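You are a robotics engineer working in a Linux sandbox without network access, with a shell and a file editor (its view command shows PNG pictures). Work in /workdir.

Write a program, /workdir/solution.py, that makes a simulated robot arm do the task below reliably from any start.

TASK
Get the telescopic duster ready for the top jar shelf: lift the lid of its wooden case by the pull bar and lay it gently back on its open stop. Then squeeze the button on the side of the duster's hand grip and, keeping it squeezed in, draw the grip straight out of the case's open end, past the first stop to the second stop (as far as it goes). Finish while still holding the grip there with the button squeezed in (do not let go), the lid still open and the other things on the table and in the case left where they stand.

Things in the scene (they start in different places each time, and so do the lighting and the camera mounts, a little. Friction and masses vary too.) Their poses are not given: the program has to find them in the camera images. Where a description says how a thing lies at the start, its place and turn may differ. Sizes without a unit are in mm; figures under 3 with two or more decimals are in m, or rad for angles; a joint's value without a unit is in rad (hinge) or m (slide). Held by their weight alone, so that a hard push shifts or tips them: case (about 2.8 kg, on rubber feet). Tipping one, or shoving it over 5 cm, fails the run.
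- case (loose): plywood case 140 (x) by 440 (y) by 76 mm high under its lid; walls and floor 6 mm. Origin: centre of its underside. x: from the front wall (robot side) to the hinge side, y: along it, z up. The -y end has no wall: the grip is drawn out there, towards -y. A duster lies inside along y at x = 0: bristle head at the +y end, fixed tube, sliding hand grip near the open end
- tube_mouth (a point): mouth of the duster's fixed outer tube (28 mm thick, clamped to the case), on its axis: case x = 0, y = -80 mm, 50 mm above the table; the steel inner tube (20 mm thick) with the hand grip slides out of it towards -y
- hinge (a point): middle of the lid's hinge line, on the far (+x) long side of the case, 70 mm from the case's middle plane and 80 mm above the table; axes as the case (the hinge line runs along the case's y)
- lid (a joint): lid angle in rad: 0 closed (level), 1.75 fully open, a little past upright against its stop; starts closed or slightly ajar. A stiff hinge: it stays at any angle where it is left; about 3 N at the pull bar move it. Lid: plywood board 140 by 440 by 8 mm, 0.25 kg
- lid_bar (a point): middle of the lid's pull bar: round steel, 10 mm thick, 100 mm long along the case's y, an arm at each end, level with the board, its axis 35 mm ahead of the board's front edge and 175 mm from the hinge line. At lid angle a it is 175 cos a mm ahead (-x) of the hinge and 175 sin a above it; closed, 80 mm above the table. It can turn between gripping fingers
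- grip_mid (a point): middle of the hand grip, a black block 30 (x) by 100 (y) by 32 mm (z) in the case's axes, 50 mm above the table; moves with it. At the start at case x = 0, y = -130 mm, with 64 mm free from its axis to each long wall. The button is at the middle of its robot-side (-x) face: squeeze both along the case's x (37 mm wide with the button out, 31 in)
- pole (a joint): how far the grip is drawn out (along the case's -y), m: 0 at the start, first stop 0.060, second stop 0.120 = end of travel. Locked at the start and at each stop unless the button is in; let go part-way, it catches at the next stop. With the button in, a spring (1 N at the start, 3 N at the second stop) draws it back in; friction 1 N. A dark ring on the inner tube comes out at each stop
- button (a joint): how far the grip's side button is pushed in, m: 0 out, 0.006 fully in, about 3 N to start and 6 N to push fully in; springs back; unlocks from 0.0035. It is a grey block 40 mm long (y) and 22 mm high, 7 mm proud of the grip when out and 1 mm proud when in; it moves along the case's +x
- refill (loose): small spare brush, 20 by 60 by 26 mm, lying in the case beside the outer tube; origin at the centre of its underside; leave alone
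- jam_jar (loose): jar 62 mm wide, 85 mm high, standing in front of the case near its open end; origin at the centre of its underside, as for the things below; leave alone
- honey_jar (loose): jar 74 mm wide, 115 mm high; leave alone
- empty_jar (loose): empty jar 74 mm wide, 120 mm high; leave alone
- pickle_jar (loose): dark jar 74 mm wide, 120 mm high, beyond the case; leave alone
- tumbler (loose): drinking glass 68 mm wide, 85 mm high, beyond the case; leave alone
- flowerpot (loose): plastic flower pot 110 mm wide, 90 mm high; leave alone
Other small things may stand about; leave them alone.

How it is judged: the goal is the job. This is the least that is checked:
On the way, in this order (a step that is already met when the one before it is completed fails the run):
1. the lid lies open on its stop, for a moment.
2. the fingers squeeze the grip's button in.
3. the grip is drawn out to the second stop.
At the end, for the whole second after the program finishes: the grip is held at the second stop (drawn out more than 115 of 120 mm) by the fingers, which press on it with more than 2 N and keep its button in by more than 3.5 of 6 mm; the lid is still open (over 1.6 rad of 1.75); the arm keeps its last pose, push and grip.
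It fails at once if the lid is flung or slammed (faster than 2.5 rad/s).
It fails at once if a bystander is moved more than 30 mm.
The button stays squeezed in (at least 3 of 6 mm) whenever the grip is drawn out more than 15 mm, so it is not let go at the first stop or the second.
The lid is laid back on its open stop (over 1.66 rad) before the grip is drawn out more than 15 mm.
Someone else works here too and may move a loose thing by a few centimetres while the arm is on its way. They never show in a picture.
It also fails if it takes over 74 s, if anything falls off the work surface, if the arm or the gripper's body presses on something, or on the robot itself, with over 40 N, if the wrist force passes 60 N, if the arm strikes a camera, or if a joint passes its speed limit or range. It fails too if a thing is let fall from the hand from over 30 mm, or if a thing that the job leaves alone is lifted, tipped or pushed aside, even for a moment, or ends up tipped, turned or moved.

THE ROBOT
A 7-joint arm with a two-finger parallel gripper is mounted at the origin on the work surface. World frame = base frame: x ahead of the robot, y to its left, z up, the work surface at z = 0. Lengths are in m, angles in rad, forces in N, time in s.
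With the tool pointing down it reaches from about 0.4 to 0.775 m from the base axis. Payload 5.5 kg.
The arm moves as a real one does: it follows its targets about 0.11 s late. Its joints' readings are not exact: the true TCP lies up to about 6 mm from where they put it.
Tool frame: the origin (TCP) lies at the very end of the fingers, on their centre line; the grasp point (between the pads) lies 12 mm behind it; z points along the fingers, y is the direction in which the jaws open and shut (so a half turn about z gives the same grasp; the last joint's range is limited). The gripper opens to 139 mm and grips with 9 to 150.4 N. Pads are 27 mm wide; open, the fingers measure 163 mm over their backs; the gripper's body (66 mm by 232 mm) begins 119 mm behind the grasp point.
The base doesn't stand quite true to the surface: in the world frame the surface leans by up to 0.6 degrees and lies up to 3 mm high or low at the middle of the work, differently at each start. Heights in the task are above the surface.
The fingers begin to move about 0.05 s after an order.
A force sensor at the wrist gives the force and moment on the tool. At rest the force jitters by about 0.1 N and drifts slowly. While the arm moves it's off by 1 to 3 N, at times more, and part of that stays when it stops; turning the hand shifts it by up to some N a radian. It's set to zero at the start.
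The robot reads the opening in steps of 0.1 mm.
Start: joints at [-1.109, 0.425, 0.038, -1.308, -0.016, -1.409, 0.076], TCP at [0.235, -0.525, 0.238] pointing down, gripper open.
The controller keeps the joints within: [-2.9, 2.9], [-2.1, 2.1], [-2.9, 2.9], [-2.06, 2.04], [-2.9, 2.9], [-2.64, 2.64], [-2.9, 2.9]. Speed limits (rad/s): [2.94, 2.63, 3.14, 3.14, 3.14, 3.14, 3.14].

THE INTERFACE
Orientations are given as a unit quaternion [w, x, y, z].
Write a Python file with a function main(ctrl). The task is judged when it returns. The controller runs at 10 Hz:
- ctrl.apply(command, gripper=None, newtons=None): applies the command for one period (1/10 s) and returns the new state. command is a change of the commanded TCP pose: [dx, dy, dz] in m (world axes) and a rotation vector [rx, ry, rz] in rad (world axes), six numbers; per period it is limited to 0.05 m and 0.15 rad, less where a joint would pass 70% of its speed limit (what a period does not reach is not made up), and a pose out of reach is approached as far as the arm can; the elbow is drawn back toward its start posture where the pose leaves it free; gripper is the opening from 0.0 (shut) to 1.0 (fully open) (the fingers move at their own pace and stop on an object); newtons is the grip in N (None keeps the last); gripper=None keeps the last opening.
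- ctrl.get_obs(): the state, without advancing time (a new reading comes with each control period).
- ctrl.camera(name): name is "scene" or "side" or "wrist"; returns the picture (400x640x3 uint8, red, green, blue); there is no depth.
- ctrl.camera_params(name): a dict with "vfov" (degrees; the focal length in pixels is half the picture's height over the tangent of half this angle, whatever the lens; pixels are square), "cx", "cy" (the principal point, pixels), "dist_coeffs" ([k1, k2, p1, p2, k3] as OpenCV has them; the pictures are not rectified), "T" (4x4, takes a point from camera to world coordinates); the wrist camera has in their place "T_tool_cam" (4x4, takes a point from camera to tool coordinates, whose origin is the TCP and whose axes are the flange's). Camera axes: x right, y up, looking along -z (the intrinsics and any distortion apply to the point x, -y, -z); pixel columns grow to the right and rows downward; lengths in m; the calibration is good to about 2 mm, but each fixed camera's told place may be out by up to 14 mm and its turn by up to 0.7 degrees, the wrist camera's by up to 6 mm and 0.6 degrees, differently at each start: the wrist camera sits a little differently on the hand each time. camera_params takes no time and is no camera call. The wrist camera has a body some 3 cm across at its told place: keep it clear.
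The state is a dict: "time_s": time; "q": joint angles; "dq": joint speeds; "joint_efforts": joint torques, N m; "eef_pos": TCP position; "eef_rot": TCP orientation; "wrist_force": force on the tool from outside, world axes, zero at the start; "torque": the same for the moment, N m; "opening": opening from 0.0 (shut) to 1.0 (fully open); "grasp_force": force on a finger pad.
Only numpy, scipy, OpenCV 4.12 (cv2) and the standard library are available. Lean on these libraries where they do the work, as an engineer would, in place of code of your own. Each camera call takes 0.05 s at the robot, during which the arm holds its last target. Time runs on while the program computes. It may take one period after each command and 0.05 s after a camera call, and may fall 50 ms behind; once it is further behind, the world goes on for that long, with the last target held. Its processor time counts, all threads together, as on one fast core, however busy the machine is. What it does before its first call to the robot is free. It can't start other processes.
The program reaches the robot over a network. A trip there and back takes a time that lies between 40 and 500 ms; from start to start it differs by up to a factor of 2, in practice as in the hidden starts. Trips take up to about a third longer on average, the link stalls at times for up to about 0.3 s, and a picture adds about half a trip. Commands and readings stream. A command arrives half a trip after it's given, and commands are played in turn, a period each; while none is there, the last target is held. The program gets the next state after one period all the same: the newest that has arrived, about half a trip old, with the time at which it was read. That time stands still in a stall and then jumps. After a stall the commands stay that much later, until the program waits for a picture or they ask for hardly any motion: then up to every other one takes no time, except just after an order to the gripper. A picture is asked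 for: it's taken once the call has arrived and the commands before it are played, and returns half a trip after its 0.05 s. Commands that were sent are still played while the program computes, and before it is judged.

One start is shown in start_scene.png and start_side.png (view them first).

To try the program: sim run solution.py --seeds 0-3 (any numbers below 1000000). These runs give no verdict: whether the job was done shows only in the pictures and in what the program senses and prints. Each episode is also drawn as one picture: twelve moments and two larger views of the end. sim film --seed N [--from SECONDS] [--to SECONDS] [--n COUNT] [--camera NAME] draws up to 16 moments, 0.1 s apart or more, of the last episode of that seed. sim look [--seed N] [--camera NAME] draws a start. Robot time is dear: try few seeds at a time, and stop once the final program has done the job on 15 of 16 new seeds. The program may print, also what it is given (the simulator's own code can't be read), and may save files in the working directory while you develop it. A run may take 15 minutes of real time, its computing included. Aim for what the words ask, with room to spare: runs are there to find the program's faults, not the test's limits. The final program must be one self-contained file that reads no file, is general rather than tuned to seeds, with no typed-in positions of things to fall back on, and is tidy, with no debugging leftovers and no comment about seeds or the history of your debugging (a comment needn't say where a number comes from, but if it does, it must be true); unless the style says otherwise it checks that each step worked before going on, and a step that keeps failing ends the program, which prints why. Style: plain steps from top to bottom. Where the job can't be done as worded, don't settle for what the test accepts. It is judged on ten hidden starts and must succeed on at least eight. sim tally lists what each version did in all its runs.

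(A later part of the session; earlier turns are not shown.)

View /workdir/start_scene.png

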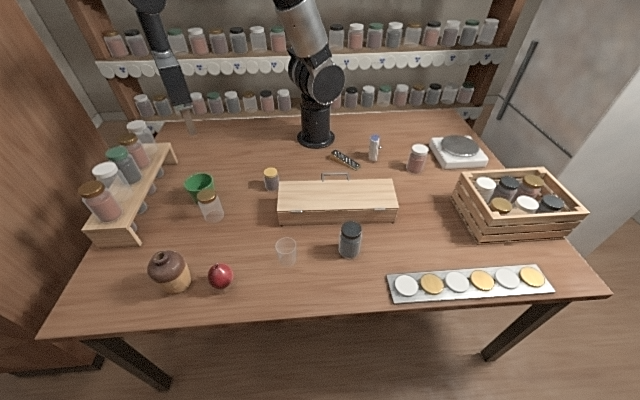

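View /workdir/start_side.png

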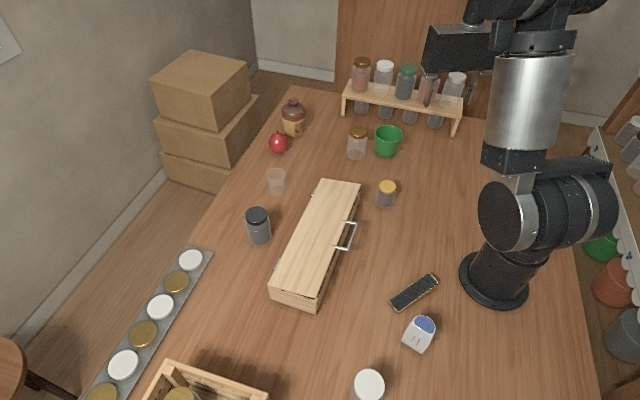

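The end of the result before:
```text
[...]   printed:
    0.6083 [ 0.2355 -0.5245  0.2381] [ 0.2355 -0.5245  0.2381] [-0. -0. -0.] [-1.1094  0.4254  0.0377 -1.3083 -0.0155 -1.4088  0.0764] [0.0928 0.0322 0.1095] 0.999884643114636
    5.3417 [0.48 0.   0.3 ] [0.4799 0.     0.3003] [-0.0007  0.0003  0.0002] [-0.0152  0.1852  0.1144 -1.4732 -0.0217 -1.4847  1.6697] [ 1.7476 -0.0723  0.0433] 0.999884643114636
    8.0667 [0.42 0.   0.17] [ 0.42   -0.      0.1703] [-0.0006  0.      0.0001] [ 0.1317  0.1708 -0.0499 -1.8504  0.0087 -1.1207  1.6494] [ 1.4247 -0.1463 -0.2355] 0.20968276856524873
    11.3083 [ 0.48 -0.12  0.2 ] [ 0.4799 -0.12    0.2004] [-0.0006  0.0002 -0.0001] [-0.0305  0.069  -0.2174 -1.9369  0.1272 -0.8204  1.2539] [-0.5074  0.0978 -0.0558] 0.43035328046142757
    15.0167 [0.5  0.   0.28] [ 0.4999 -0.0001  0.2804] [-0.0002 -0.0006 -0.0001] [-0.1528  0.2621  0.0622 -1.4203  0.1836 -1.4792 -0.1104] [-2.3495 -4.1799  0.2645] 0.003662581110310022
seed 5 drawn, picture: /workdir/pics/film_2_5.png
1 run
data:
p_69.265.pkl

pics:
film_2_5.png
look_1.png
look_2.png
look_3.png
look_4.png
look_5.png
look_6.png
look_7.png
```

```bash
cd /workdir; mv data/p_69.265.pkl data/probe5.pkl; python3 -c "
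import cv2,numpy as np,pickle
d=pickle.load(open('data/probe5.pkl','rb'));print(d['P'])
cv2.imwrite('m.png',np.vstack([np.hstack([s[n] for n in ('scene','side','wrist')]) for s in d['shots'][1:]])[...,::-1])"
```

View /workdir/m.png

View /workdir/pics/film_2_5.png

```text
{'scene': {'vfov': 69.26549101152804, 'cx': 318.5795159646116, 'cy': 201.35508059297513, 'dist_coeffs': array([0.01233448, 0.        , 0.        , 0.        , 0.        ]), 'T': array([[ 0.01068947, -0.70778007,  0.70635197,  1.32123899],
       [ 0.999737  , -0.00676851, -0.02191156, -0.07777445],
       [ 0.02028952,  0.70640042,  0.70752157,  0.85339481],
       [ 0.        ,  0.        ,  0.        ,  1.        ]])}, 'side': {'vfov': 57.56913246934743, 'cx': 317.09138797410384, 'cy': 205.40140292601868, 'dist_coeffs': array([0.01381555, 0.        , 0.        , 0.        , 0.        ]), 'T': array([[-0.96108715,  0.18726237, -0.20308692,  0.3234815 ],
       [-0.27521948, -0.71238536,  0.64557055,  0.68976661],
       [-0.02378507,  0.67634303,  0.73620267,  0.95796311],
       [ 0.        ,  0.        ,  0.        ,  1.        ]])}, 'wrist': {'vfov': 66.3776234899515, 'cx': 321.8057436024522, 'cy': 194.57163657222458, 'dist_coeffs': array([-0.04156321,  0.        ,  0.        ,  0.        ,  0.        ]), 'T_tool_cam': array([[ 4.80449726e-04,  9.81975018e-01,  1.89010142e-01,
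         6.89080490e-02],
       [ 9.99999783e-01, -3.86559298e-04, -5.33611832e-04,
        -7.60223705e-03],
       [-4.50929860e-04,  1.89010357e-01, -9.81974990e-01,
        -2.40503688e-01],
       [ 0.00000000e+00,  0.00000000e+00,  0.00000000e+00,
         1.00000000e+00]])}}
```

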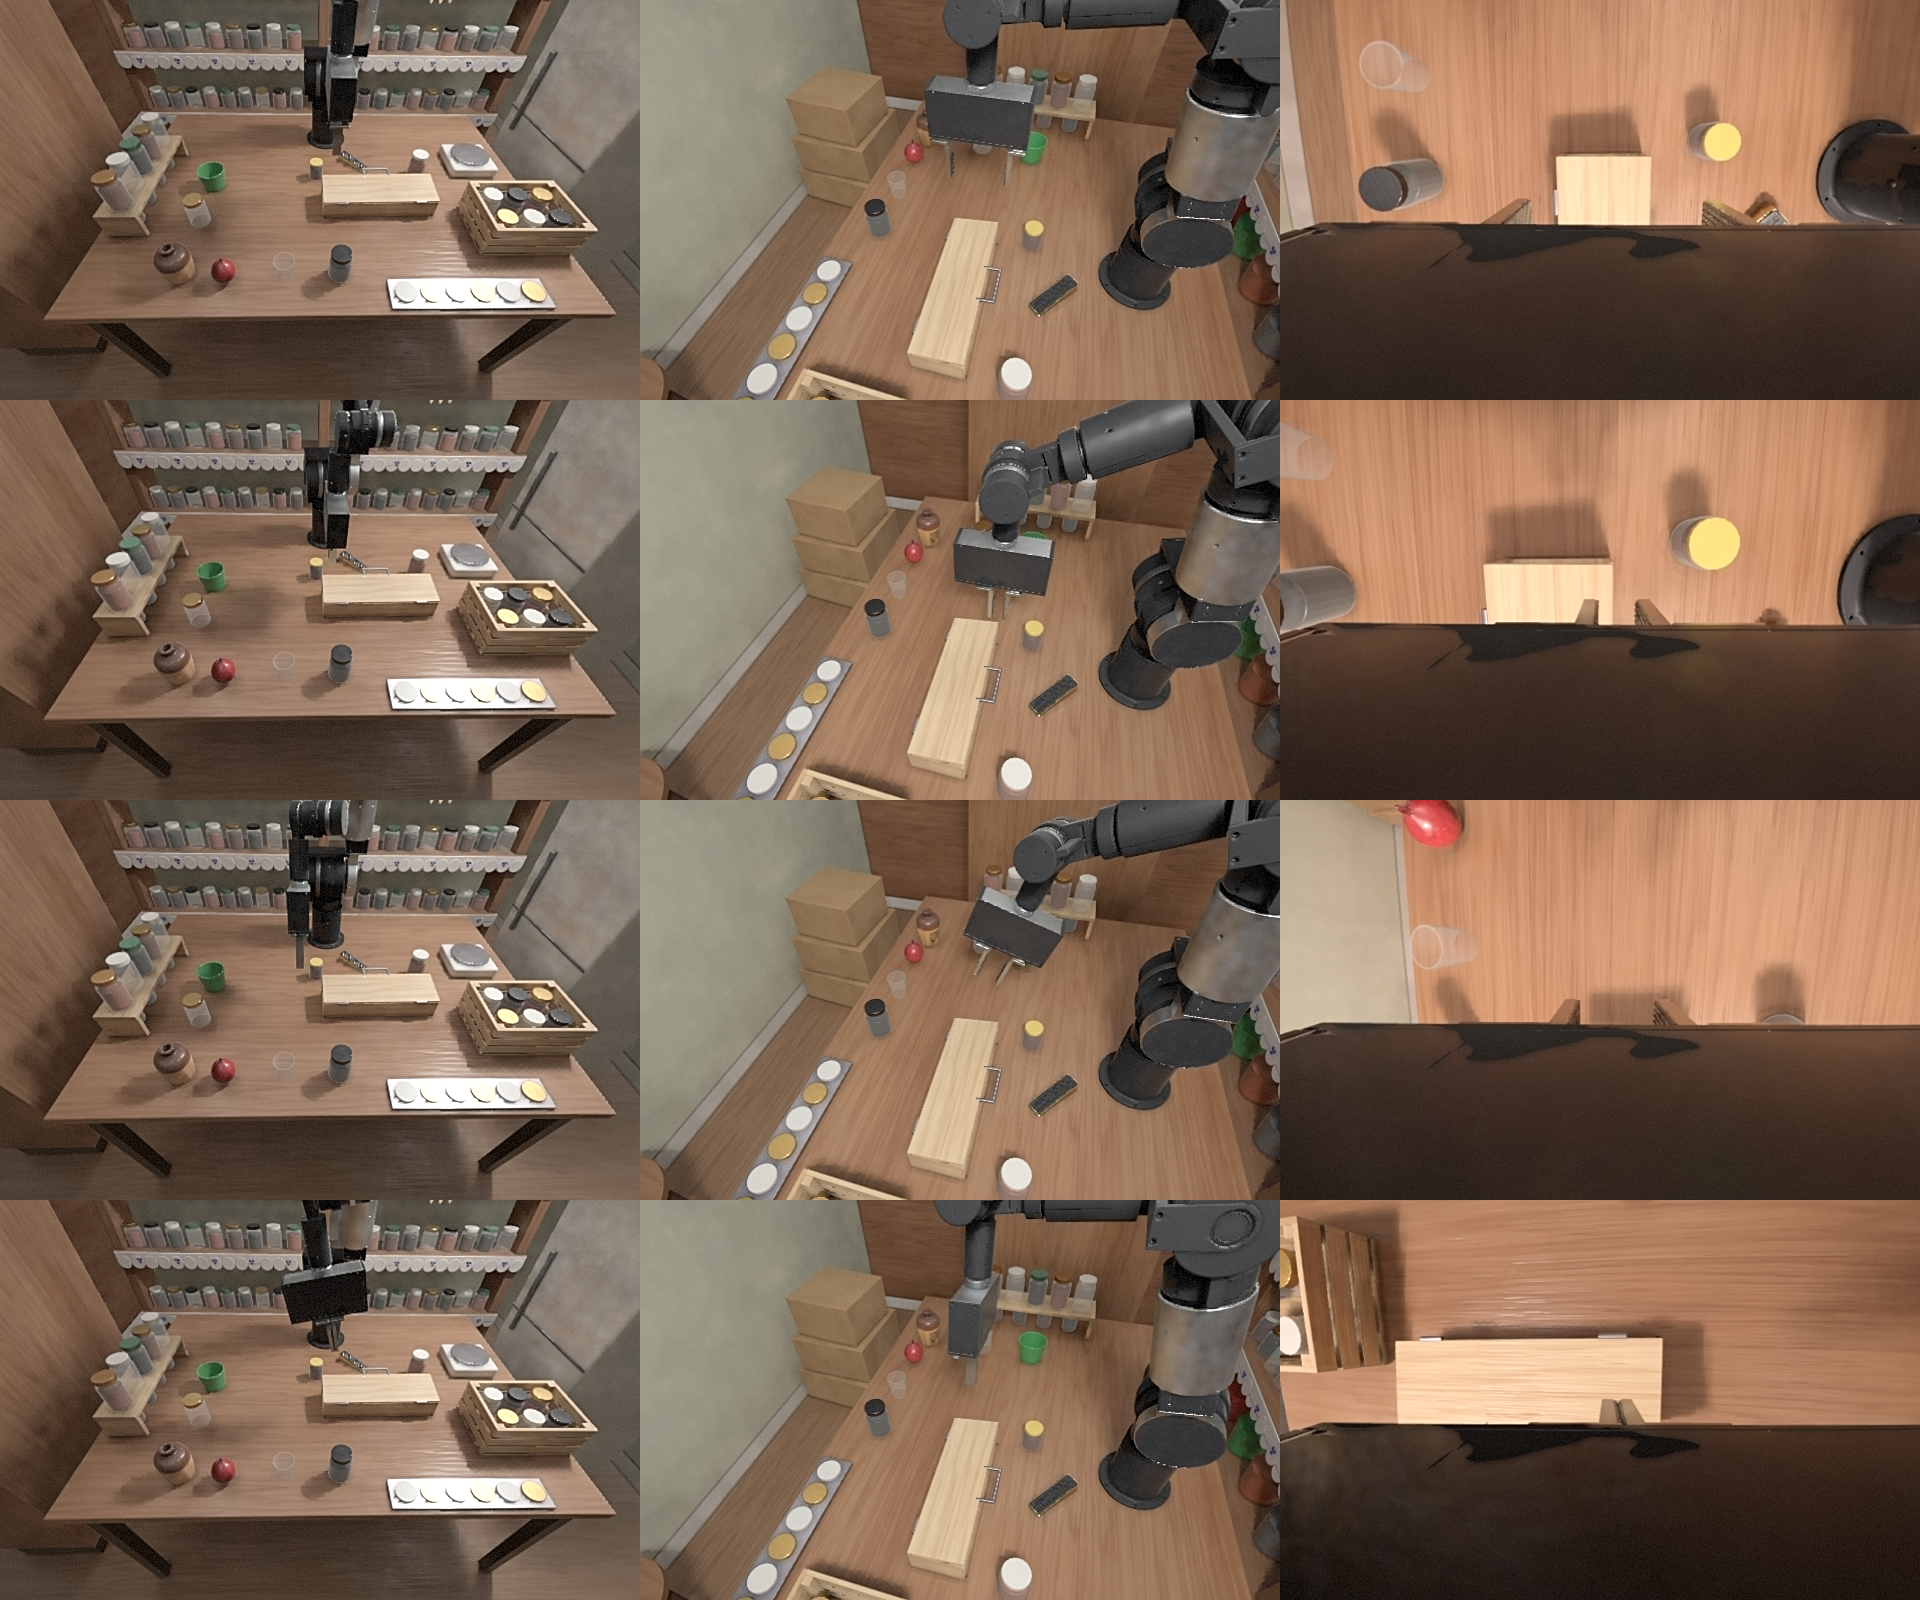

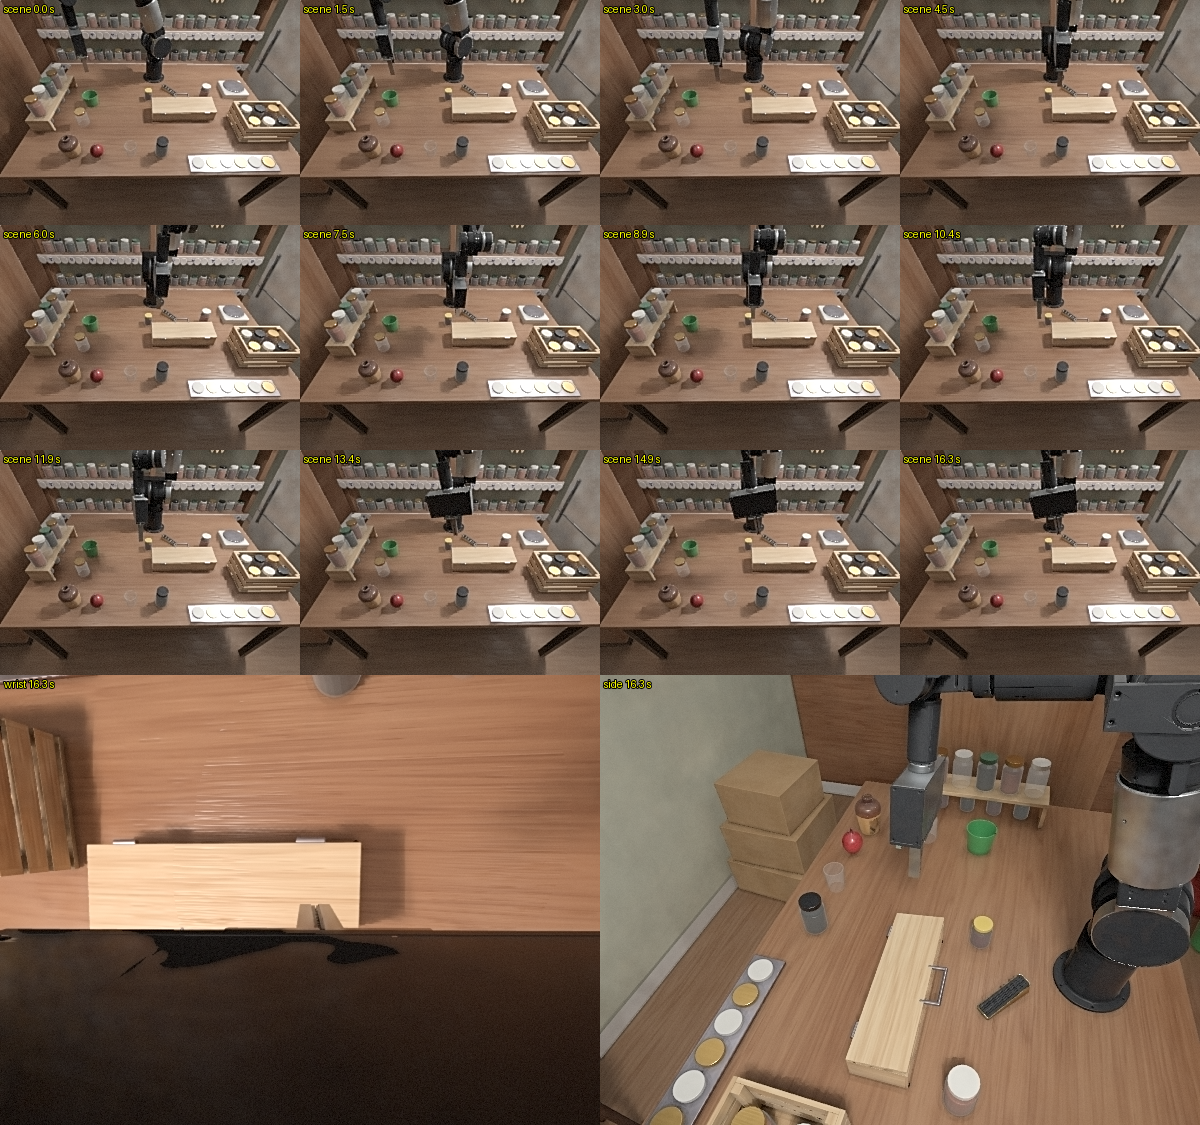

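```bash
cd /workdir; cat > kin.py <<'E'
import numpy as np,pickle
from scipy.spatial.transform import Rotation as Rot
from scipy.optimize import least_squares
import itertools
np.set_printoptions(precision=4,suppress=True,linewidth=150)
def fk(q,ax,off):
    q=np.atleast_2d(q);R=Rot.identity(len(q));p=np.zeros((len(q),3))
    for i in range(7):
        p=p+R.apply(off[i]);R=R*Rot.from_rotvec(q[:,i:i+1]*ax[i])
    return p+R.apply(off[7]),R
if __name__=='__main__':
    d=pickle.load(open('data/probe5.pkl','rb'));L=d['log']
    Q=np.array([o['q'] for o in L]);P=np.array([o['eef_pos'] for o in L]);RR=Rot.from_quat([o['eef_rot'] for o in L],scalar_first=True)
    best=[]
    for s in itertools.product([1,-1],repeat=5):
        ax=np.array([[0,0,1],[0,1,0],[0,0,s[0]],[0,s[1],0],[0,0,s[2]],[0,s[3],0],[0,0,s[4]]],float)
        _,R=fk(Q,ax,np.zeros((8,3)));E=R.inv()*RR;best.append(((E*E.mean().inv()).magnitude().mean(),s,E.mean().as_rotvec(),ax))
    best.sort(key=lambda b:b[0]);print([b[:3] for b in best[:2]]);ax=best[0][3]
    def off(x):
        o=np.zeros((8,3));o[1]=[x[0],0,x[1]];o[3]=[x[2],x[7],x[3]];o[4]=[x[4],0,x[5]];o[6]=[x[8],x[9],x[6]];return o
    r=least_squares(lambda x:(fk(Q,ax,off(x))[0]-P).ravel(),np.zeros(10));print(off(r.x),np.abs(r.fun).max())
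    pickle.dump((ax,off(r.x),best[0][2]),open('data/kin.pkl','wb'))
    for o in L[::2]:print(round(o['time_s'],2),o['eef_pos'],o['wrist_force'],round(o['opening'],3))
E
python3 kin.py; python3 -c "
import cv2,numpy as np,pickle
d=pickle.load(open('data/probe5.pkl','rb'))
cv2.imwrite('m.png',np.vstack([cv2.resize(s['wrist'][175:240,180:500],None,fx=5,fy=5,interpolation=cv2.INTER_CUBIC) for s in d['shots']])[...,::-1])"
```

View /workdir/m.png

```text
[(np.float64(2.4979048091379436e-16), (1, -1, 1, -1, 1), array([-0.    ,  0.    ,  3.1416])), (np.float64(0.16958252187502804), (1, -1, -1, -1, 1), array([-0.0535, -0.1251, -3.0879]))]
[[ 0.      0.      0.    ]
 [ 0.0097  0.      0.3474]
 [ 0.      0.      0.    ]
 [-0.0026  0.0258  0.4541]
 [ 0.0493  0.      0.3845]
 [ 0.      0.      0.    ]
 [-0.0063 -0.0616  0.4118]
 [ 0.      0.      0.    ]] 0.00808912269228318
0.71 [ 0.2355 -0.5245  0.2381] [-0.0981  0.2314  0.0481] 1.0
0.91 [ 0.2395 -0.5211  0.2393] [-0.7222 -1.3101 -0.8594] 1.0
1.1 [ 0.2557 -0.5038  0.2459] [-0.9016 -1.1327  1.3941] 1.0
1.31 [ 0.2838 -0.4745  0.2567] [-0.6235  0.9485 -0.6732] 1.0
1.51 [ 0.3148 -0.4418  0.2687] [ 0.7072 -0.8707  0.5093] 1.0
1.71 [ 0.3459 -0.4073  0.28  ] [ 0.74   -0.323  -0.2841] 1.0
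1.9 [ 0.3734 -0.3782  0.2902] [1.8549 0.2686 0.3446] 1.0
2.11 [ 0.3938 -0.3564  0.2976] [2.4448 0.7001 0.0896] 1.0
2.31 [ 0.4002 -0.3491  0.3   ] [ 1.2552 -0.5247  0.1765] 1.0
2.5 [ 0.4018 -0.338   0.2999] [ 1.4352 -0.9204  0.5284] 1.0
2.71 [ 0.4086 -0.309   0.3007] [ 1.6683 -0.3442  0.2323] 1.0
2.91 [ 0.4183 -0.2683  0.3011] [ 1.905  -0.8452 -0.0728] 1.0
3.11 [ 0.4297 -0.2195  0.3013] [ 1.37   -0.826   0.5517] 1.0
3.31 [ 0.4416 -0.1674  0.3014] [ 1.0959 -0.4345  1.608 ] 1.0
3.5 [ 0.4528 -0.1181  0.3015] [ 0.9284 -0.5391 -0.7606] 1.0
3.68 [ 0.4626 -0.0747  0.3015] [ 2.343   1.1185 -0.1915] 1.0
3.91 [ 0.4716 -0.0336  0.3018] [ 1.8034  0.1866 -0.9598] 1.0
4.11 [ 0.4774 -0.0096  0.3014] [1.2522 0.9553 0.2656] 1.0
4.31 [0.4799 0.0003 0.3003] [1.365  0.4256 0.0418] 1.0
4.51 [ 0.4799 -0.0011  0.3005] [1.4283 0.1953 0.2608] 1.0
4.71 [ 0.4799 -0.0006  0.3005] [ 1.8676 -0.0461  0.4503] 1.0
4.91 [ 0.4799 -0.0003  0.3004] [ 1.643  -0.1694 -0.0115] 1.0
5.54 [ 0.4795 -0.0003  0.3001] [ 1.9753 -0.3127  0.7239] 0.885
5.74 [ 0.476  -0.0003  0.2909] [1.9811 0.7311 0.3141] 0.475
5.93 [ 0.4682 -0.0001  0.2747] [1.2401 0.0782 0.8689] 0.219
6.14 [ 0.457  -0.0001  0.2508] [ 1.7806  0.4468 -0.056 ] 0.21
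6.33 [ 0.4455 -0.      0.2263] [ 1.2006  0.0549 -0.224 ] 0.21
6.54 [ 0.4337 -0.      0.2011] [ 2.0396 -0.2593 -1.0852] 0.21
6.74 [ 0.4252 -0.      0.1827] [ 0.7708 -0.8186  0.1616] 0.21
6.94 [ 0.4206 -0.0001  0.1724] [ 1.3885  0.4573 -1.0821] 0.21
7.14 [ 0.4198 -0.0002  0.1703] [ 1.4382 -0.1636 -0.3405] 0.21
7.33 [ 0.4194 -0.0002  0.1701] [ 1.2709 -0.128  -0.0571] 0.21
7.54 [ 0.4198 -0.0001  0.1703] [ 1.338   0.0127 -0.1107] 0.21
8.17 [ 0.42   -0.      0.1703] [ 1.3959 -0.0773 -0.145 ] 0.21
8.38 [ 0.4212 -0.0021  0.1705] [ 2.1246 -0.3147 -0.717 ] 0.417
8.57 [ 0.4248 -0.0087  0.1723] [ 2.2149  1.2994 -0.1664] 0.429
8.78 [ 0.4309 -0.0213  0.1759] [2.2575 0.3847 0.2569] 0.43
8.97 [ 0.4385 -0.0371  0.1797] [ 0.9528 -0.1863  0.187 ] 0.43
9.18 [ 0.4472 -0.0545  0.184 ] [0.4721 0.2214 0.6926] 0.43
9.28 [ 0.452  -0.0642  0.1864] [-0.2487 -0.1388  0.084 ] 0.43
9.57 [ 0.4603 -0.0796  0.1904] [ 0.0597  1.3821 -0.2907] 0.43
9.78 [ 0.4673 -0.0947  0.1938] [ 0.0887 -0.8621 -0.0539] 0.43
9.97 [ 0.4738 -0.1084  0.1975] [-0.3351  0.053   0.1296] 0.43
10.18 [ 0.4781 -0.117   0.1995] [-0.7103 -0.3023  0.2359] 0.43
10.38 [ 0.4798 -0.12    0.2002] [-0.4857 -0.4172 -0.2689] 0.43
10.57 [ 0.48   -0.1199  0.2003] [-0.5393  0.2101 -0.4421] 0.43
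10.78 [ 0.48   -0.12    0.2003] [-0.4754  0.0188 -0.3669] 0.43
11.41 [ 0.4799 -0.1201  0.2004] [-0.3259  0.5265  0.0687] 0.43
11.6 [ 0.4796 -0.1195  0.2008] [-1.0684  0.5488 -0.4211] 0.133
11.8 [ 0.4808 -0.1148  0.2051] [-1.5887 -0.7603 -0.309 ] 0.004
12.01 [ 0.4822 -0.1064  0.2109] [-0.8602 -0.2437 -0.4442] 0.004
12.21 [ 0.4841 -0.0957  0.2181] [-0.6411 -0.9649  0.6461] 0.004
12.41 [ 0.4862 -0.0831  0.2266] [-1.3664 -1.0523  0.5062] 0.004
12.6 [ 0.4885 -0.0699  0.2355] [-2.0085 -1.2909 -0.2564] 0.004
12.81 [ 0.4911 -0.0549  0.2454] [-1.9128 -2.2619 -0.4752] 0.004
13.01 [ 0.4935 -0.0407  0.2543] [-3.4745 -3.3435 -0.2143] 0.004
13.21 [ 0.4957 -0.0278  0.2629] [-2.5292 -3.0885 -1.3329] 0.004
13.4 [ 0.4975 -0.017   0.27  ] [-2.6679 -2.9031  0.1955] 0.004
13.61 [ 0.4991 -0.0085  0.2761] [-2.191  -3.4766  0.2477] 0.004
13.81 [ 0.4998 -0.0025  0.2794] [-1.4691 -4.2997 -0.2498] 0.004
14.01 [ 0.5    -0.0002  0.2803] [-1.8271 -4.2741  0.6925] 0.004
14.21 [0.5    0.0002 0.2806] [-1.9579 -4.1781  0.4132] 0.004
14.41 [ 0.4999 -0.0004  0.2804] [-1.8403 -4.2185  0.0006] 0.004
14.6 [ 0.4999 -0.0003  0.2804] [-2.2557 -4.0532 -0.408 ] 0.004
```

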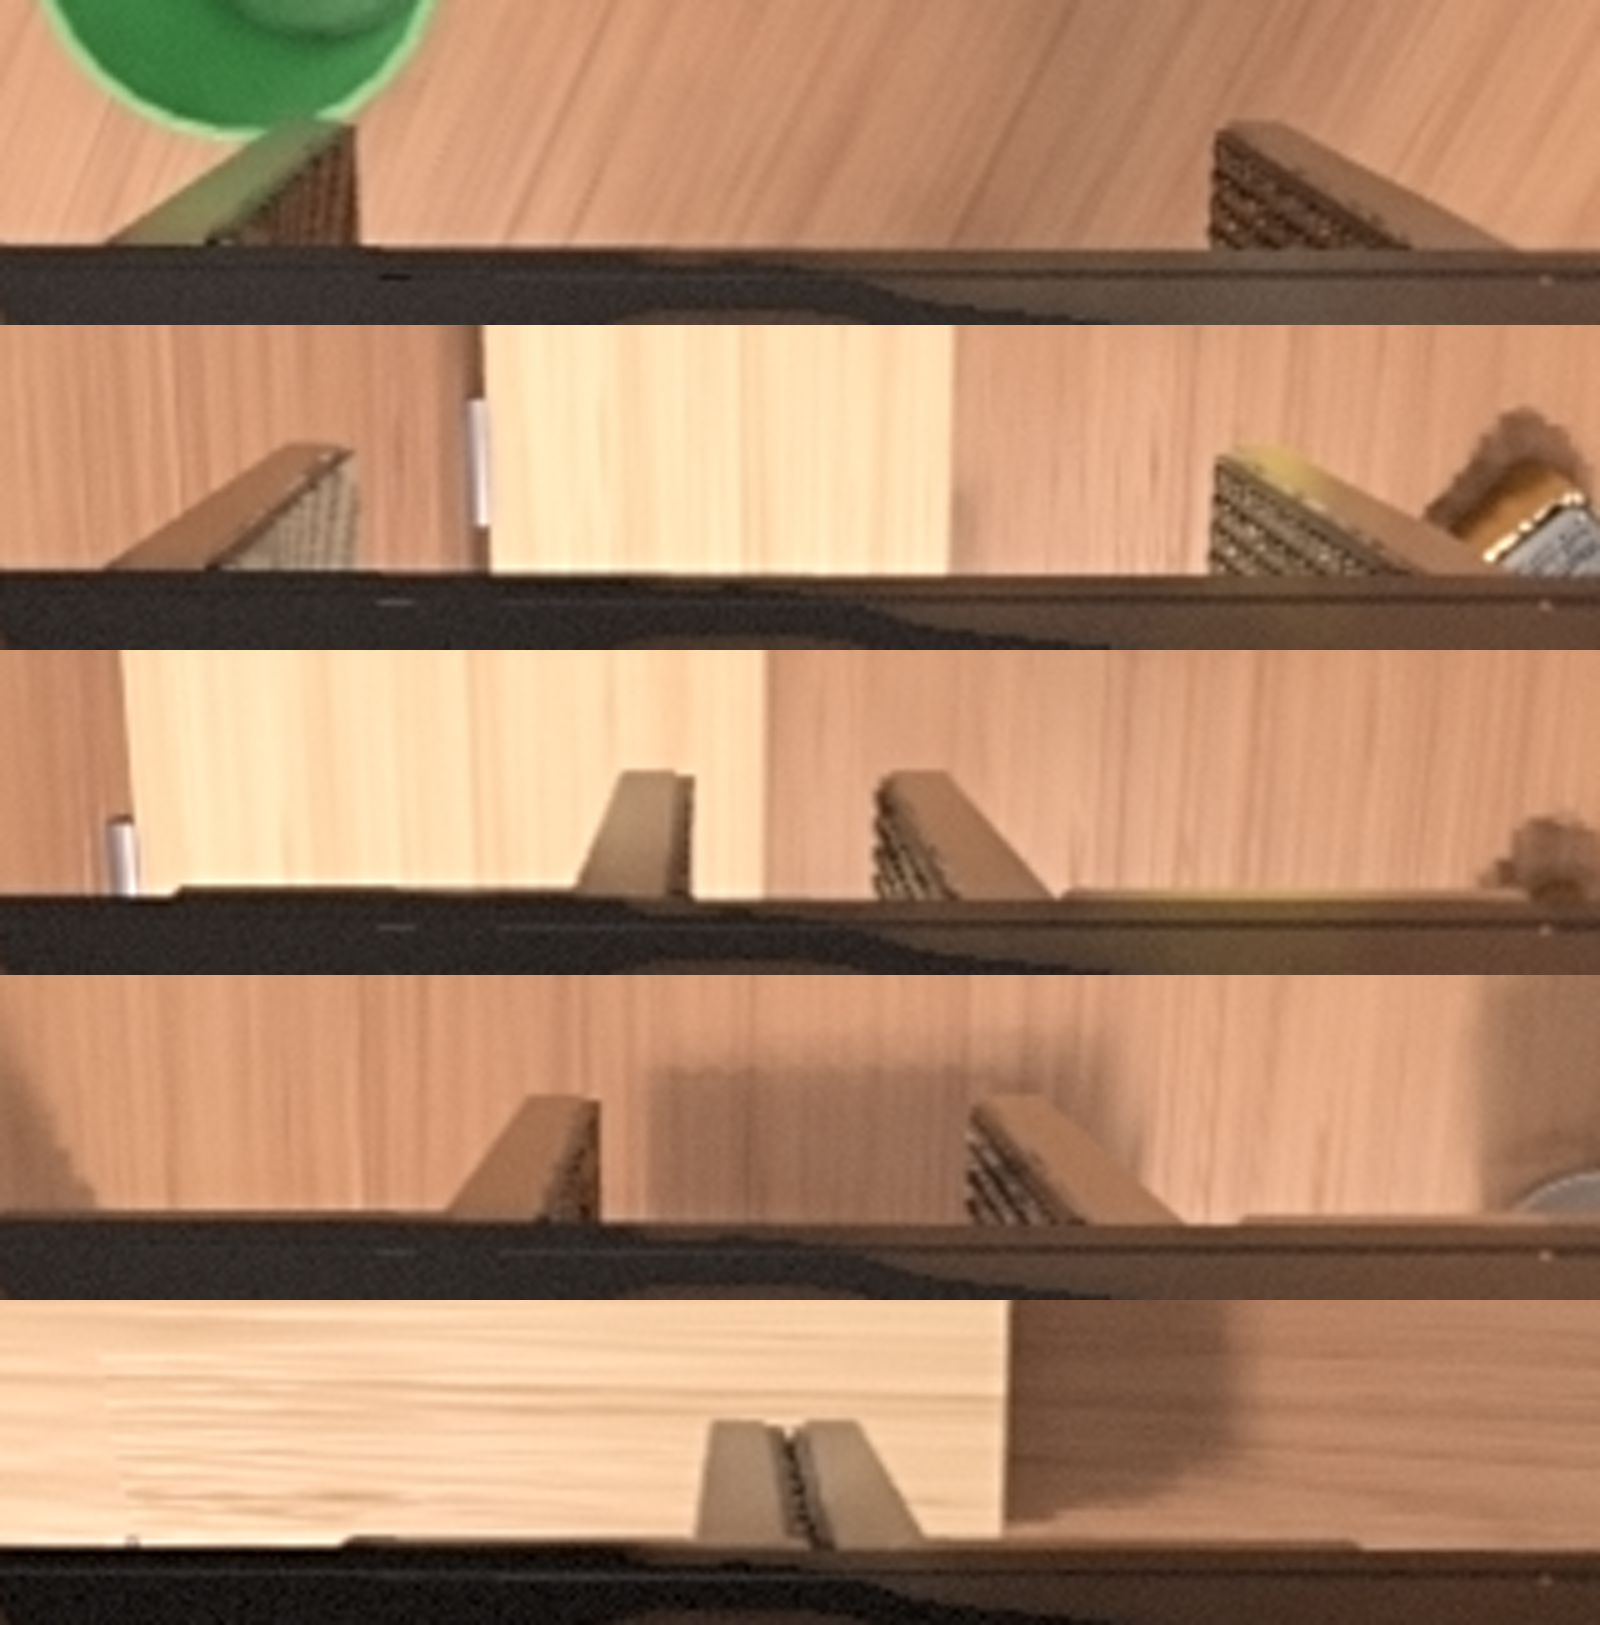

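```bash
cd /workdir; cat > kin2.py <<'E'
from kin import *
d=pickle.load(open('data/probe5.pkl','rb'));L=d['log']
Q=np.array([o['q'] for o in L]);P=np.array([o['eef_pos'] for o in L])
ax,_,E=pickle.load(open('data/kin.pkl','rb'))
r=least_squares(lambda x:np.r_[(fk(Q,ax,x.reshape(8,3))[0]-P).ravel(),1e-5*x],np.zeros(24));off=r.x.reshape(8,3);print(off,np.abs(r.fun).max())
D=Rot.from_matrix(np.array([[0,-1,0],[-1,0,0],[0,0,-1.]]).T)
def ik(p,R):
    def f(q):
        a,b=fk(q,ax,off);return np.r_[a[0]-p,(b[0]*Rot.from_rotvec(E)*R.inv()).as_rotvec(),.01*q[2]]
    return least_squares(f,[0,.2,0,-1.8,0,-1.1,1.6]).x
for z,t in((.08,0),(.08,.2),(.15,0),(.25,0),(.05,-.33),(.15,-.33)):
    for x in (.3,.35,.4,.45,.5,.55,.6): print(z,t,x,ik(np.array([x,0,z]),Rot.from_rotvec([0,t,0])*D))
E
python3 kin2.py; for s in 7 8 9 10 11 12 13 14 15 16 17 18; do sim look --seed $s; done; python3 -c "
import cv2,numpy as np
I=[cv2.imread(f'pics/look_{i}.png')[90:330,60:600] for i in range(8,20)]
cv2.imwrite('m.png',np.vstack([np.hstack(I[i:i+3]) for i in (0,3,6,9)]))"
```

View /workdir/m.png

```text
[[-0.     -0.      0.1618]
 [ 0.      0.0496  0.1618]
 [-0.      0.0496  0.2335]
 [ 0.     -0.0381  0.2335]
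 [-0.     -0.0381  0.1913]
 [ 0.     -0.0299  0.1913]
 [-0.     -0.0299  0.2238]
 [-0.     -0.      0.2238]] 2.3349999820555317e-06
0.08 0 0.3 [ 0.1228  0.0416 -0.     -2.2853 -0.     -0.8147  1.6936]
0.08 0 0.35 [ 0.1052  0.1414  0.     -2.1704 -0.     -0.8298  1.676 ]
0.08 0 0.4 [ 0.092   0.2351 -0.     -2.048   0.     -0.8585  1.6628]
0.08 0 0.45 [ 0.0817  0.3254  0.     -1.9181  0.     -0.8981  1.6525]
0.08 0 0.5 [ 0.0735  0.4145  0.     -1.7798 -0.     -0.9474  1.6443]
0.08 0 0.55 [ 0.0668  0.5042  0.     -1.6313  0.     -1.006   1.6376]
0.08 0 0.6 [ 0.0613  0.5968  0.     -1.4702  0.     -1.0745  1.6321]
0.08 0.2 0.3 [ 0.0946  0.2294  0.     -2.0837  0.0219 -1.0277  1.6522]
0.08 0.2 0.35 [ 0.0838  0.3188 -0.     -1.9553  0.019  -1.0669  1.6437]
0.08 0.2 0.4 [ 0.0752  0.4066 -0.     -1.8189  0.0166 -1.1156  1.6372]
0.08 0.2 0.45 [ 0.0682  0.4949  0.     -1.6729  0.0147 -1.1734  1.632 ]
0.08 0.2 0.5 [ 0.0624  0.5855 -0.     -1.5151  0.0131 -1.2406  1.6277]
0.08 0.2 0.55 [ 0.0575  0.681  -0.     -1.3415  0.0118 -1.3187  1.6242]
0.08 0.2 0.6 [ 0.0533  0.785   0.     -1.1453  0.0107 -1.4111  1.6214]
0.15 0 0.3 [ 0.1228 -0.0714  0.     -2.1671  0.     -1.0459  1.6936]
0.15 0 0.35 [ 0.1052  0.0375  0.     -2.0608  0.     -1.0433  1.676 ]
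0.15 0 0.4 [ 0.092   0.1403 -0.     -1.9451 -0.     -1.0562  1.6628]
0.15 0 0.45 [ 0.0817  0.2393  0.     -1.8201 -0.     -1.0822  1.6525]
0.15 0 0.5 [ 0.0735  0.3367 -0.     -1.6848 -0.     -1.1201  1.6443]
0.15 0 0.55 [ 0.0668  0.4346  0.     -1.5376  0.     -1.1694  1.6376]
0.15 0 0.6 [ 0.0613  0.5353  0.     -1.3754  0.     -1.2309  1.6321]
0.25 0 0.3 [ 0.1228 -0.1609  0.     -1.9607  0.     -1.3418  1.6936]
0.25 0 0.35 [ 0.1052 -0.0497 -0.     -1.8641  0.     -1.3271  1.676 ]
0.25 0 0.4 [ 0.092   0.0579 -0.     -1.7561 -0.     -1.3277  1.6628]
0.25 0 0.45 [ 0.0817  0.1632  0.     -1.6361  0.     -1.3422  1.6525]
0.25 0 0.5 [ 0.0735  0.2682 -0.     -1.5031 -0.     -1.3703  1.6443]
0.25 0 0.55 [ 0.0668  0.3749 -0.     -1.3545  0.     -1.4121  1.6376]
0.25 0 0.6 [ 0.0613  0.4864  0.     -1.1858  0.     -1.4694  1.6321]
0.05 -0.33 0.3 [ 0.2241 -0.1539 -0.     -2.7179 -0.2785 -0.265   2.0525]
0.05 -0.33 0.35 [ 0.1721 -0.0276 -0.     -2.6099 -0.2354 -0.2402  1.9626]
0.05 -0.33 0.4 [ 0.1406  0.0772  0.     -2.4922 -0.185  -0.2494  1.8833]
0.05 -0.33 0.45 [ 0.1188  0.1698  0.     -2.3687 -0.1405 -0.2778  1.8185]
0.05 -0.33 0.5 [ 0.1027  0.2555  0.     -2.2411 -0.1064 -0.3183  1.7691]
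0.05 -0.33 0.55 [ 0.0904  0.3374 -0.     -2.1093 -0.0815 -0.3673  1.7324]
0.05 -0.33 0.6 [ 0.0806  0.4177  0.     -1.9722 -0.0635 -0.4234  1.705 ]
0.15 -0.33 0.3 [ 0.2369 -0.4153  0.     -2.4854 -0.1114 -0.7532  1.8768]
0.15 -0.33 0.35 [ 0.179  -0.2696 -0.     -2.4053 -0.0916 -0.6829  1.8114]
0.15 -0.33 0.4 [ 0.1439 -0.1416 -0.     -2.313  -0.0774 -0.6449  1.7689]
0.15 -0.33 0.45 [ 0.1203 -0.0266  0.     -2.2104 -0.066  -0.631   1.738 ]
0.15 -0.33 0.5 [ 0.1034  0.0793  0.     -2.0989 -0.0564 -0.6358  1.714 ]
0.15 -0.33 0.55 [ 0.0907  0.1792 -0.     -1.9789 -0.0482 -0.6554  1.6948]
0.15 -0.33 0.6 [ 0.0807  0.2754  0.     -1.8502 -0.0412 -0.6874  1.679 ]
picture: /workdir/pics/look_8.png
picture: /workdir/pics/look_9.png
picture: /workdir/pics/look_10.png
picture: /workdir/pics/look_11.png
picture: /workdir/pics/look_12.png
picture: /workdir/pics/look_13.png
picture: /workdir/pics/look_14.png
picture: /workdir/pics/look_15.png
picture: /workdir/pics/look_16.png
picture: /workdir/pics/look_17.png
picture: /workdir/pics/look_18.png
picture: /workdir/pics/look_19.png
```

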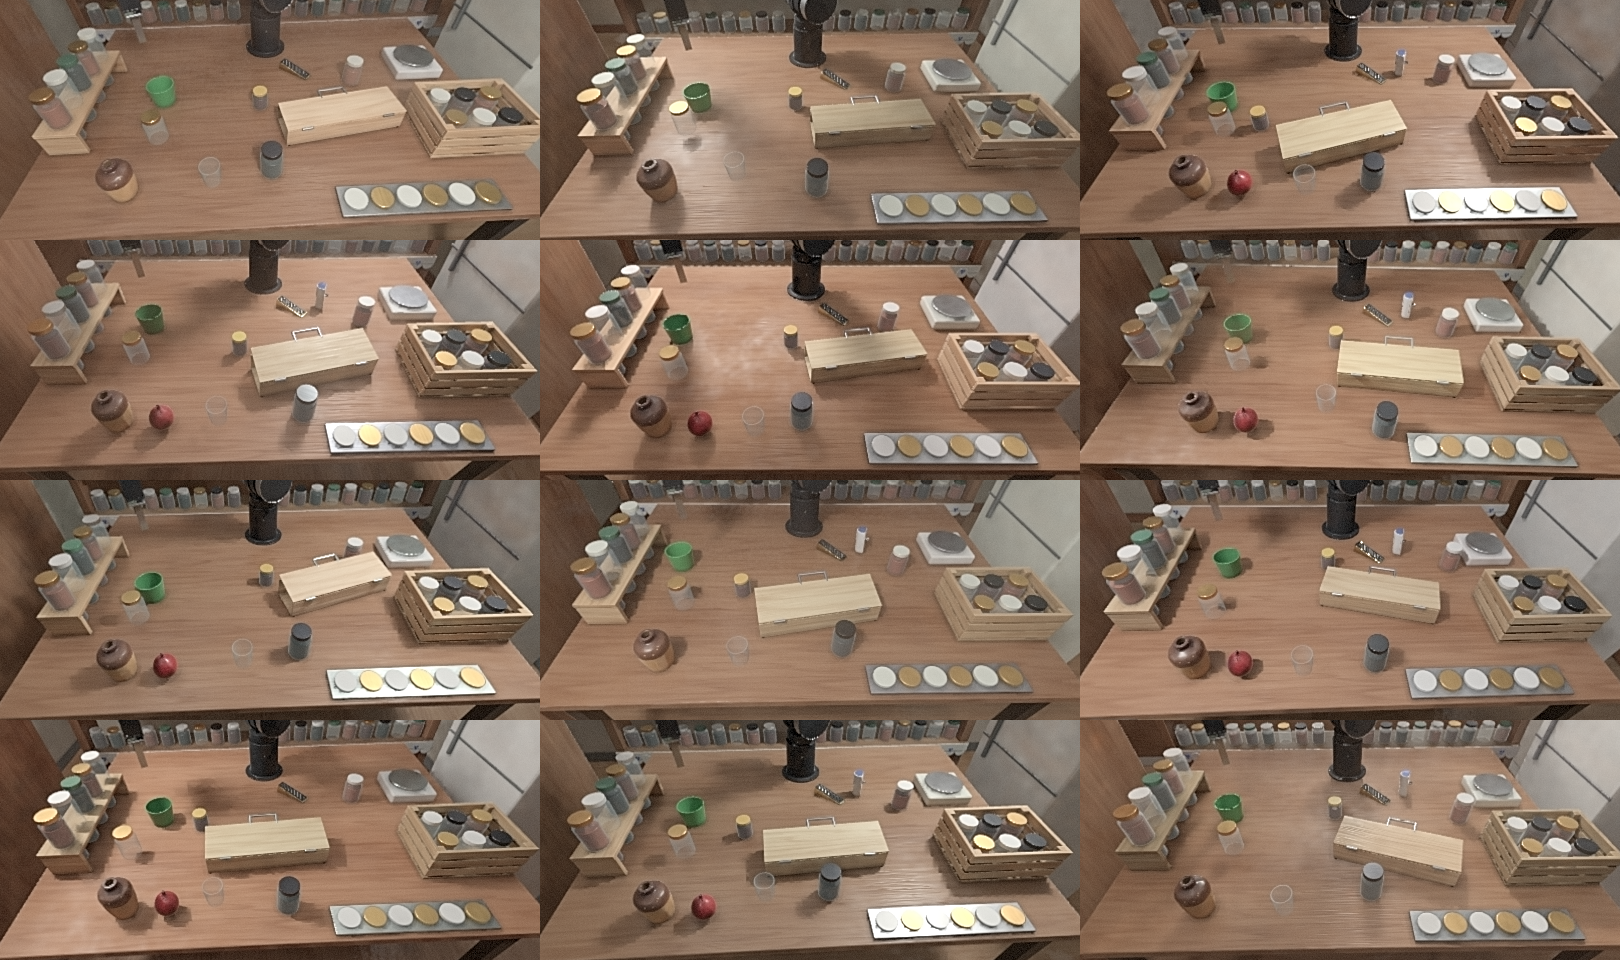

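```bash
cd /workdir; python3 - <<'E'
s=open('probe.py').read()
a=s.index("    snap()\n    go(np.array([.4,")
s=s[:a]+'''    A=Rot.from_rotvec([0,0,-.45]); R=A*Rot.from_rotvec([0,-.28,0])*D
    go(A.apply([.56,0,.25]),R,2,g=.4,w=0)
    go(A.apply([.56,0,.055]),R,1.5,w=0); n=len(log)
    go(A.apply([.43,0,.055]),R,3,w=10)
    go(A.apply([.43,-.06,.055]),R,1.2,w=5)
    for o in log[n::2]: print(round(o['time_s'],2),A.inv().apply(o['eef_pos']),(R_(o)*R.inv()).as_rotvec(),o['q'],o['wrist_force'].round(1))
'''
open('probe2.py','w').write(s.replace("suppress=True","suppress=True,linewidth=200"))
E
sim run probe2.py --seeds 5
```

```text
seed 5: ran (10.58 s)
  peaks (forces smoothed over 0.04 s; joint_speed as a share of its limit): {'wrist_N': 1.84, 'joint_speed': 0.39}
  printed:
    3.58 [ 0.5588 -0.0011  0.0656] [ 0.0002  0.0036 -0.0016] [-0.3083  0.3683 -0.0726 -1.9736  0.0065 -0.5249  1.6446] [ 1.7 -0.  -1. ]
    3.77 [ 0.5592 -0.0005  0.0553] [ 0.0001  0.0025 -0.0008] [-0.3008  0.3881 -0.0818 -1.9808  0.0176 -0.4971  1.635 ] [ 1.4 -0.1 -1.2]
    3.98 [ 0.5584 -0.0003  0.0552] [-0.0005  0.0007 -0.0005] [-0.2929  0.3885 -0.0909 -1.9824  0.0256 -0.4936  1.628 ] [ 1.5 -0.1  0.1]
    4.17 [ 0.5539 -0.0002  0.0552] [-0.0004  0.0007 -0.0003] [-0.2815  0.3844 -0.1037 -1.9904  0.0353 -0.4901  1.62  ] [ 1.4 -0.1  0.1]
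    4.38 [ 0.5469 -0.0002  0.0554] [-0.0005  0.0003 -0.0003] [-0.2653  0.3772 -0.1215 -2.0035  0.0483 -0.4846  1.6094] [ 2.1 -0.3  0.1]
    4.58 [ 0.5377 -0.0002  0.0555] [-0.0005  0.0003 -0.0003] [-0.2412  0.3695 -0.1482 -2.0192  0.0679 -0.4782  1.5932] [1.8 0.3 0.3]
    4.77 [ 0.5275 -0.0002  0.0555] [-0.0004  0.0002 -0.0004] [-0.2048  0.3643 -0.1893 -2.033   0.0994 -0.4726  1.5664] [ 0.8  0.1 -0.3]
    4.97 [ 0.5153 -0.0001  0.0561] [-0.0005 -0.0011 -0.0004] [-0.1446  0.3638 -0.2587 -2.0431  0.1552 -0.4694  1.5183] [ 0.7  0.8 -0.7]
    5.17 [0.5034 0.0001 0.0569] [-0.0011 -0.0034 -0.0003] [-0.07    0.3705 -0.3459 -2.048   0.2293 -0.4692  1.4542] [1.7 0.1 0.3]
    5.38 [0.4909 0.0001 0.0568] [-0.0017 -0.0042 -0.0001] [ 0.0123  0.3855 -0.4437 -2.0504  0.3169 -0.4732  1.3782] [ 1.1  0.6 -0.5]
    5.58 [0.4781 0.0002 0.0568] [-0.0016 -0.004   0.    ] [ 0.0954  0.406  -0.5453 -2.0518  0.4133 -0.4835  1.2945] [ 2.1  0.2 -0.6]
    5.78 [0.4659 0.0002 0.0567] [-0.0015 -0.0038  0.0001] [ 0.1745  0.4323 -0.6461 -2.0527  0.5148 -0.4995  1.2059] [1.5 0.6 0.2]
    5.97 [0.4549 0.0002 0.0566] [-0.0015 -0.0035  0.0002] [ 0.2454  0.4639 -0.7423 -2.0533  0.6173 -0.5215  1.1156] [1.6 0.3 0. ]
    6.17 [0.4454 0.0001 0.0565] [-0.0016 -0.0032  0.0002] [ 0.3046  0.4995 -0.8299 -2.0538  0.7149 -0.5488  1.0287] [ 1.4 -0.2 -0.2]
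    6.38 [ 0.4381 -0.      0.0564] [-0.0021 -0.0029  0.0003] [ 0.3493  0.5354 -0.9035 -2.0539  0.7996 -0.5784  0.9526] [ 1.3  0.5 -0.1]
    6.58 [ 0.4332 -0.0001  0.0562] [-0.0022 -0.0021  0.0004] [ 0.3773  0.5649 -0.9554 -2.0539  0.8604 -0.6041  0.8975] [ 1.5  0.1 -0. ]
    6.78 [ 0.4306 -0.0002  0.0556] [-0.0015 -0.      0.0002] [ 0.3869  0.5793 -0.9762 -2.0539  0.8858 -0.6169  0.8743] [ 1.3 -0.1 -0.1]
    6.97 [0.4304 0.0001 0.0555] [-0.0005 -0.0003  0.0002] [ 0.387   0.5798 -0.9775 -2.0539  0.8881 -0.6185  0.872 ] [ 1.6  0.2 -0.1]
    7.17 [0.4303 0.     0.0556] [-0.0004 -0.0003 -0.    ] [ 0.387   0.5798 -0.9778 -2.0539  0.8882 -0.6187  0.872 ] [ 1.2  0.2 -0.1]
    7.38 [ 0.4303 -0.      0.0556] [-0.0004 -0.0003 -0.0001] [ 0.387   0.5798 -0.9779 -2.0539  0.8882 -0.6188  0.872 ] [ 1.6 -0.  -0. ]
    7.58 [ 0.4303 -0.0001  0.0556] [-0.0005 -0.0002 -0.0001] [ 0.387   0.5799 -0.9779 -2.0539  0.8882 -0.6189  0.872 ] [ 1.6  0.2 -0.5]
    7.77 [ 0.4301 -0.0009  0.0555] [-0.001   0.0005  0.0013] [ 0.3846  0.5802 -0.9779 -2.0539  0.8887 -0.6193  0.8677] [ 2.   0.9 -0.2]
    7.97 [ 0.4297 -0.0095  0.0549] [-0.0019  0.0024  0.0006] [ 0.3561  0.5777 -0.9732 -2.0539  0.8894 -0.6212  0.8428] [ 2.   1.1 -0.3]
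    8.17 [ 0.4299 -0.0214  0.0552] [-0.0002  0.0003 -0.0015] [ 0.309   0.5673 -0.9614 -2.0539  0.8881 -0.6228  0.8075] [1.2 0.1 0.2]
    8.38 [ 0.4287 -0.0369  0.0549] [ 0.0008  0.0013 -0.0024] [ 0.2495  0.5561 -0.9455 -2.0539  0.8829 -0.6254  0.7647] [ 1.9 -0.5 -1.1]
    8.57 [ 0.4291 -0.0502  0.055 ] [ 0.0004  0.0011 -0.0021] [ 0.1978  0.5486 -0.9316 -2.0504  0.879  -0.6288  0.7278] [ 2.2  0.9 -0.3]
    8.78 [ 0.4297 -0.0586  0.0553] [-0.0002  0.0006 -0.0017] [ 0.1647  0.5446 -0.9228 -2.047   0.8768 -0.6316  0.7045] [ 1.6  0.  -0. ]
    8.97 [ 0.4298 -0.0601  0.0553] [-0.0003  0.0006 -0.0004] [ 0.1581  0.5438 -0.9207 -2.0461  0.8763 -0.6324  0.6989] [ 1.2  0.1 -0.1]
    9.18 [ 0.4299 -0.06    0.0553] [-0.0004  0.0005 -0.    ] [ 0.1581  0.5438 -0.9207 -2.046   0.8763 -0.6325  0.6987] [ 1.4  0.5 -0.2]
seed 5 drawn, picture: /workdir/pics/film_3_5.png
1 run
```

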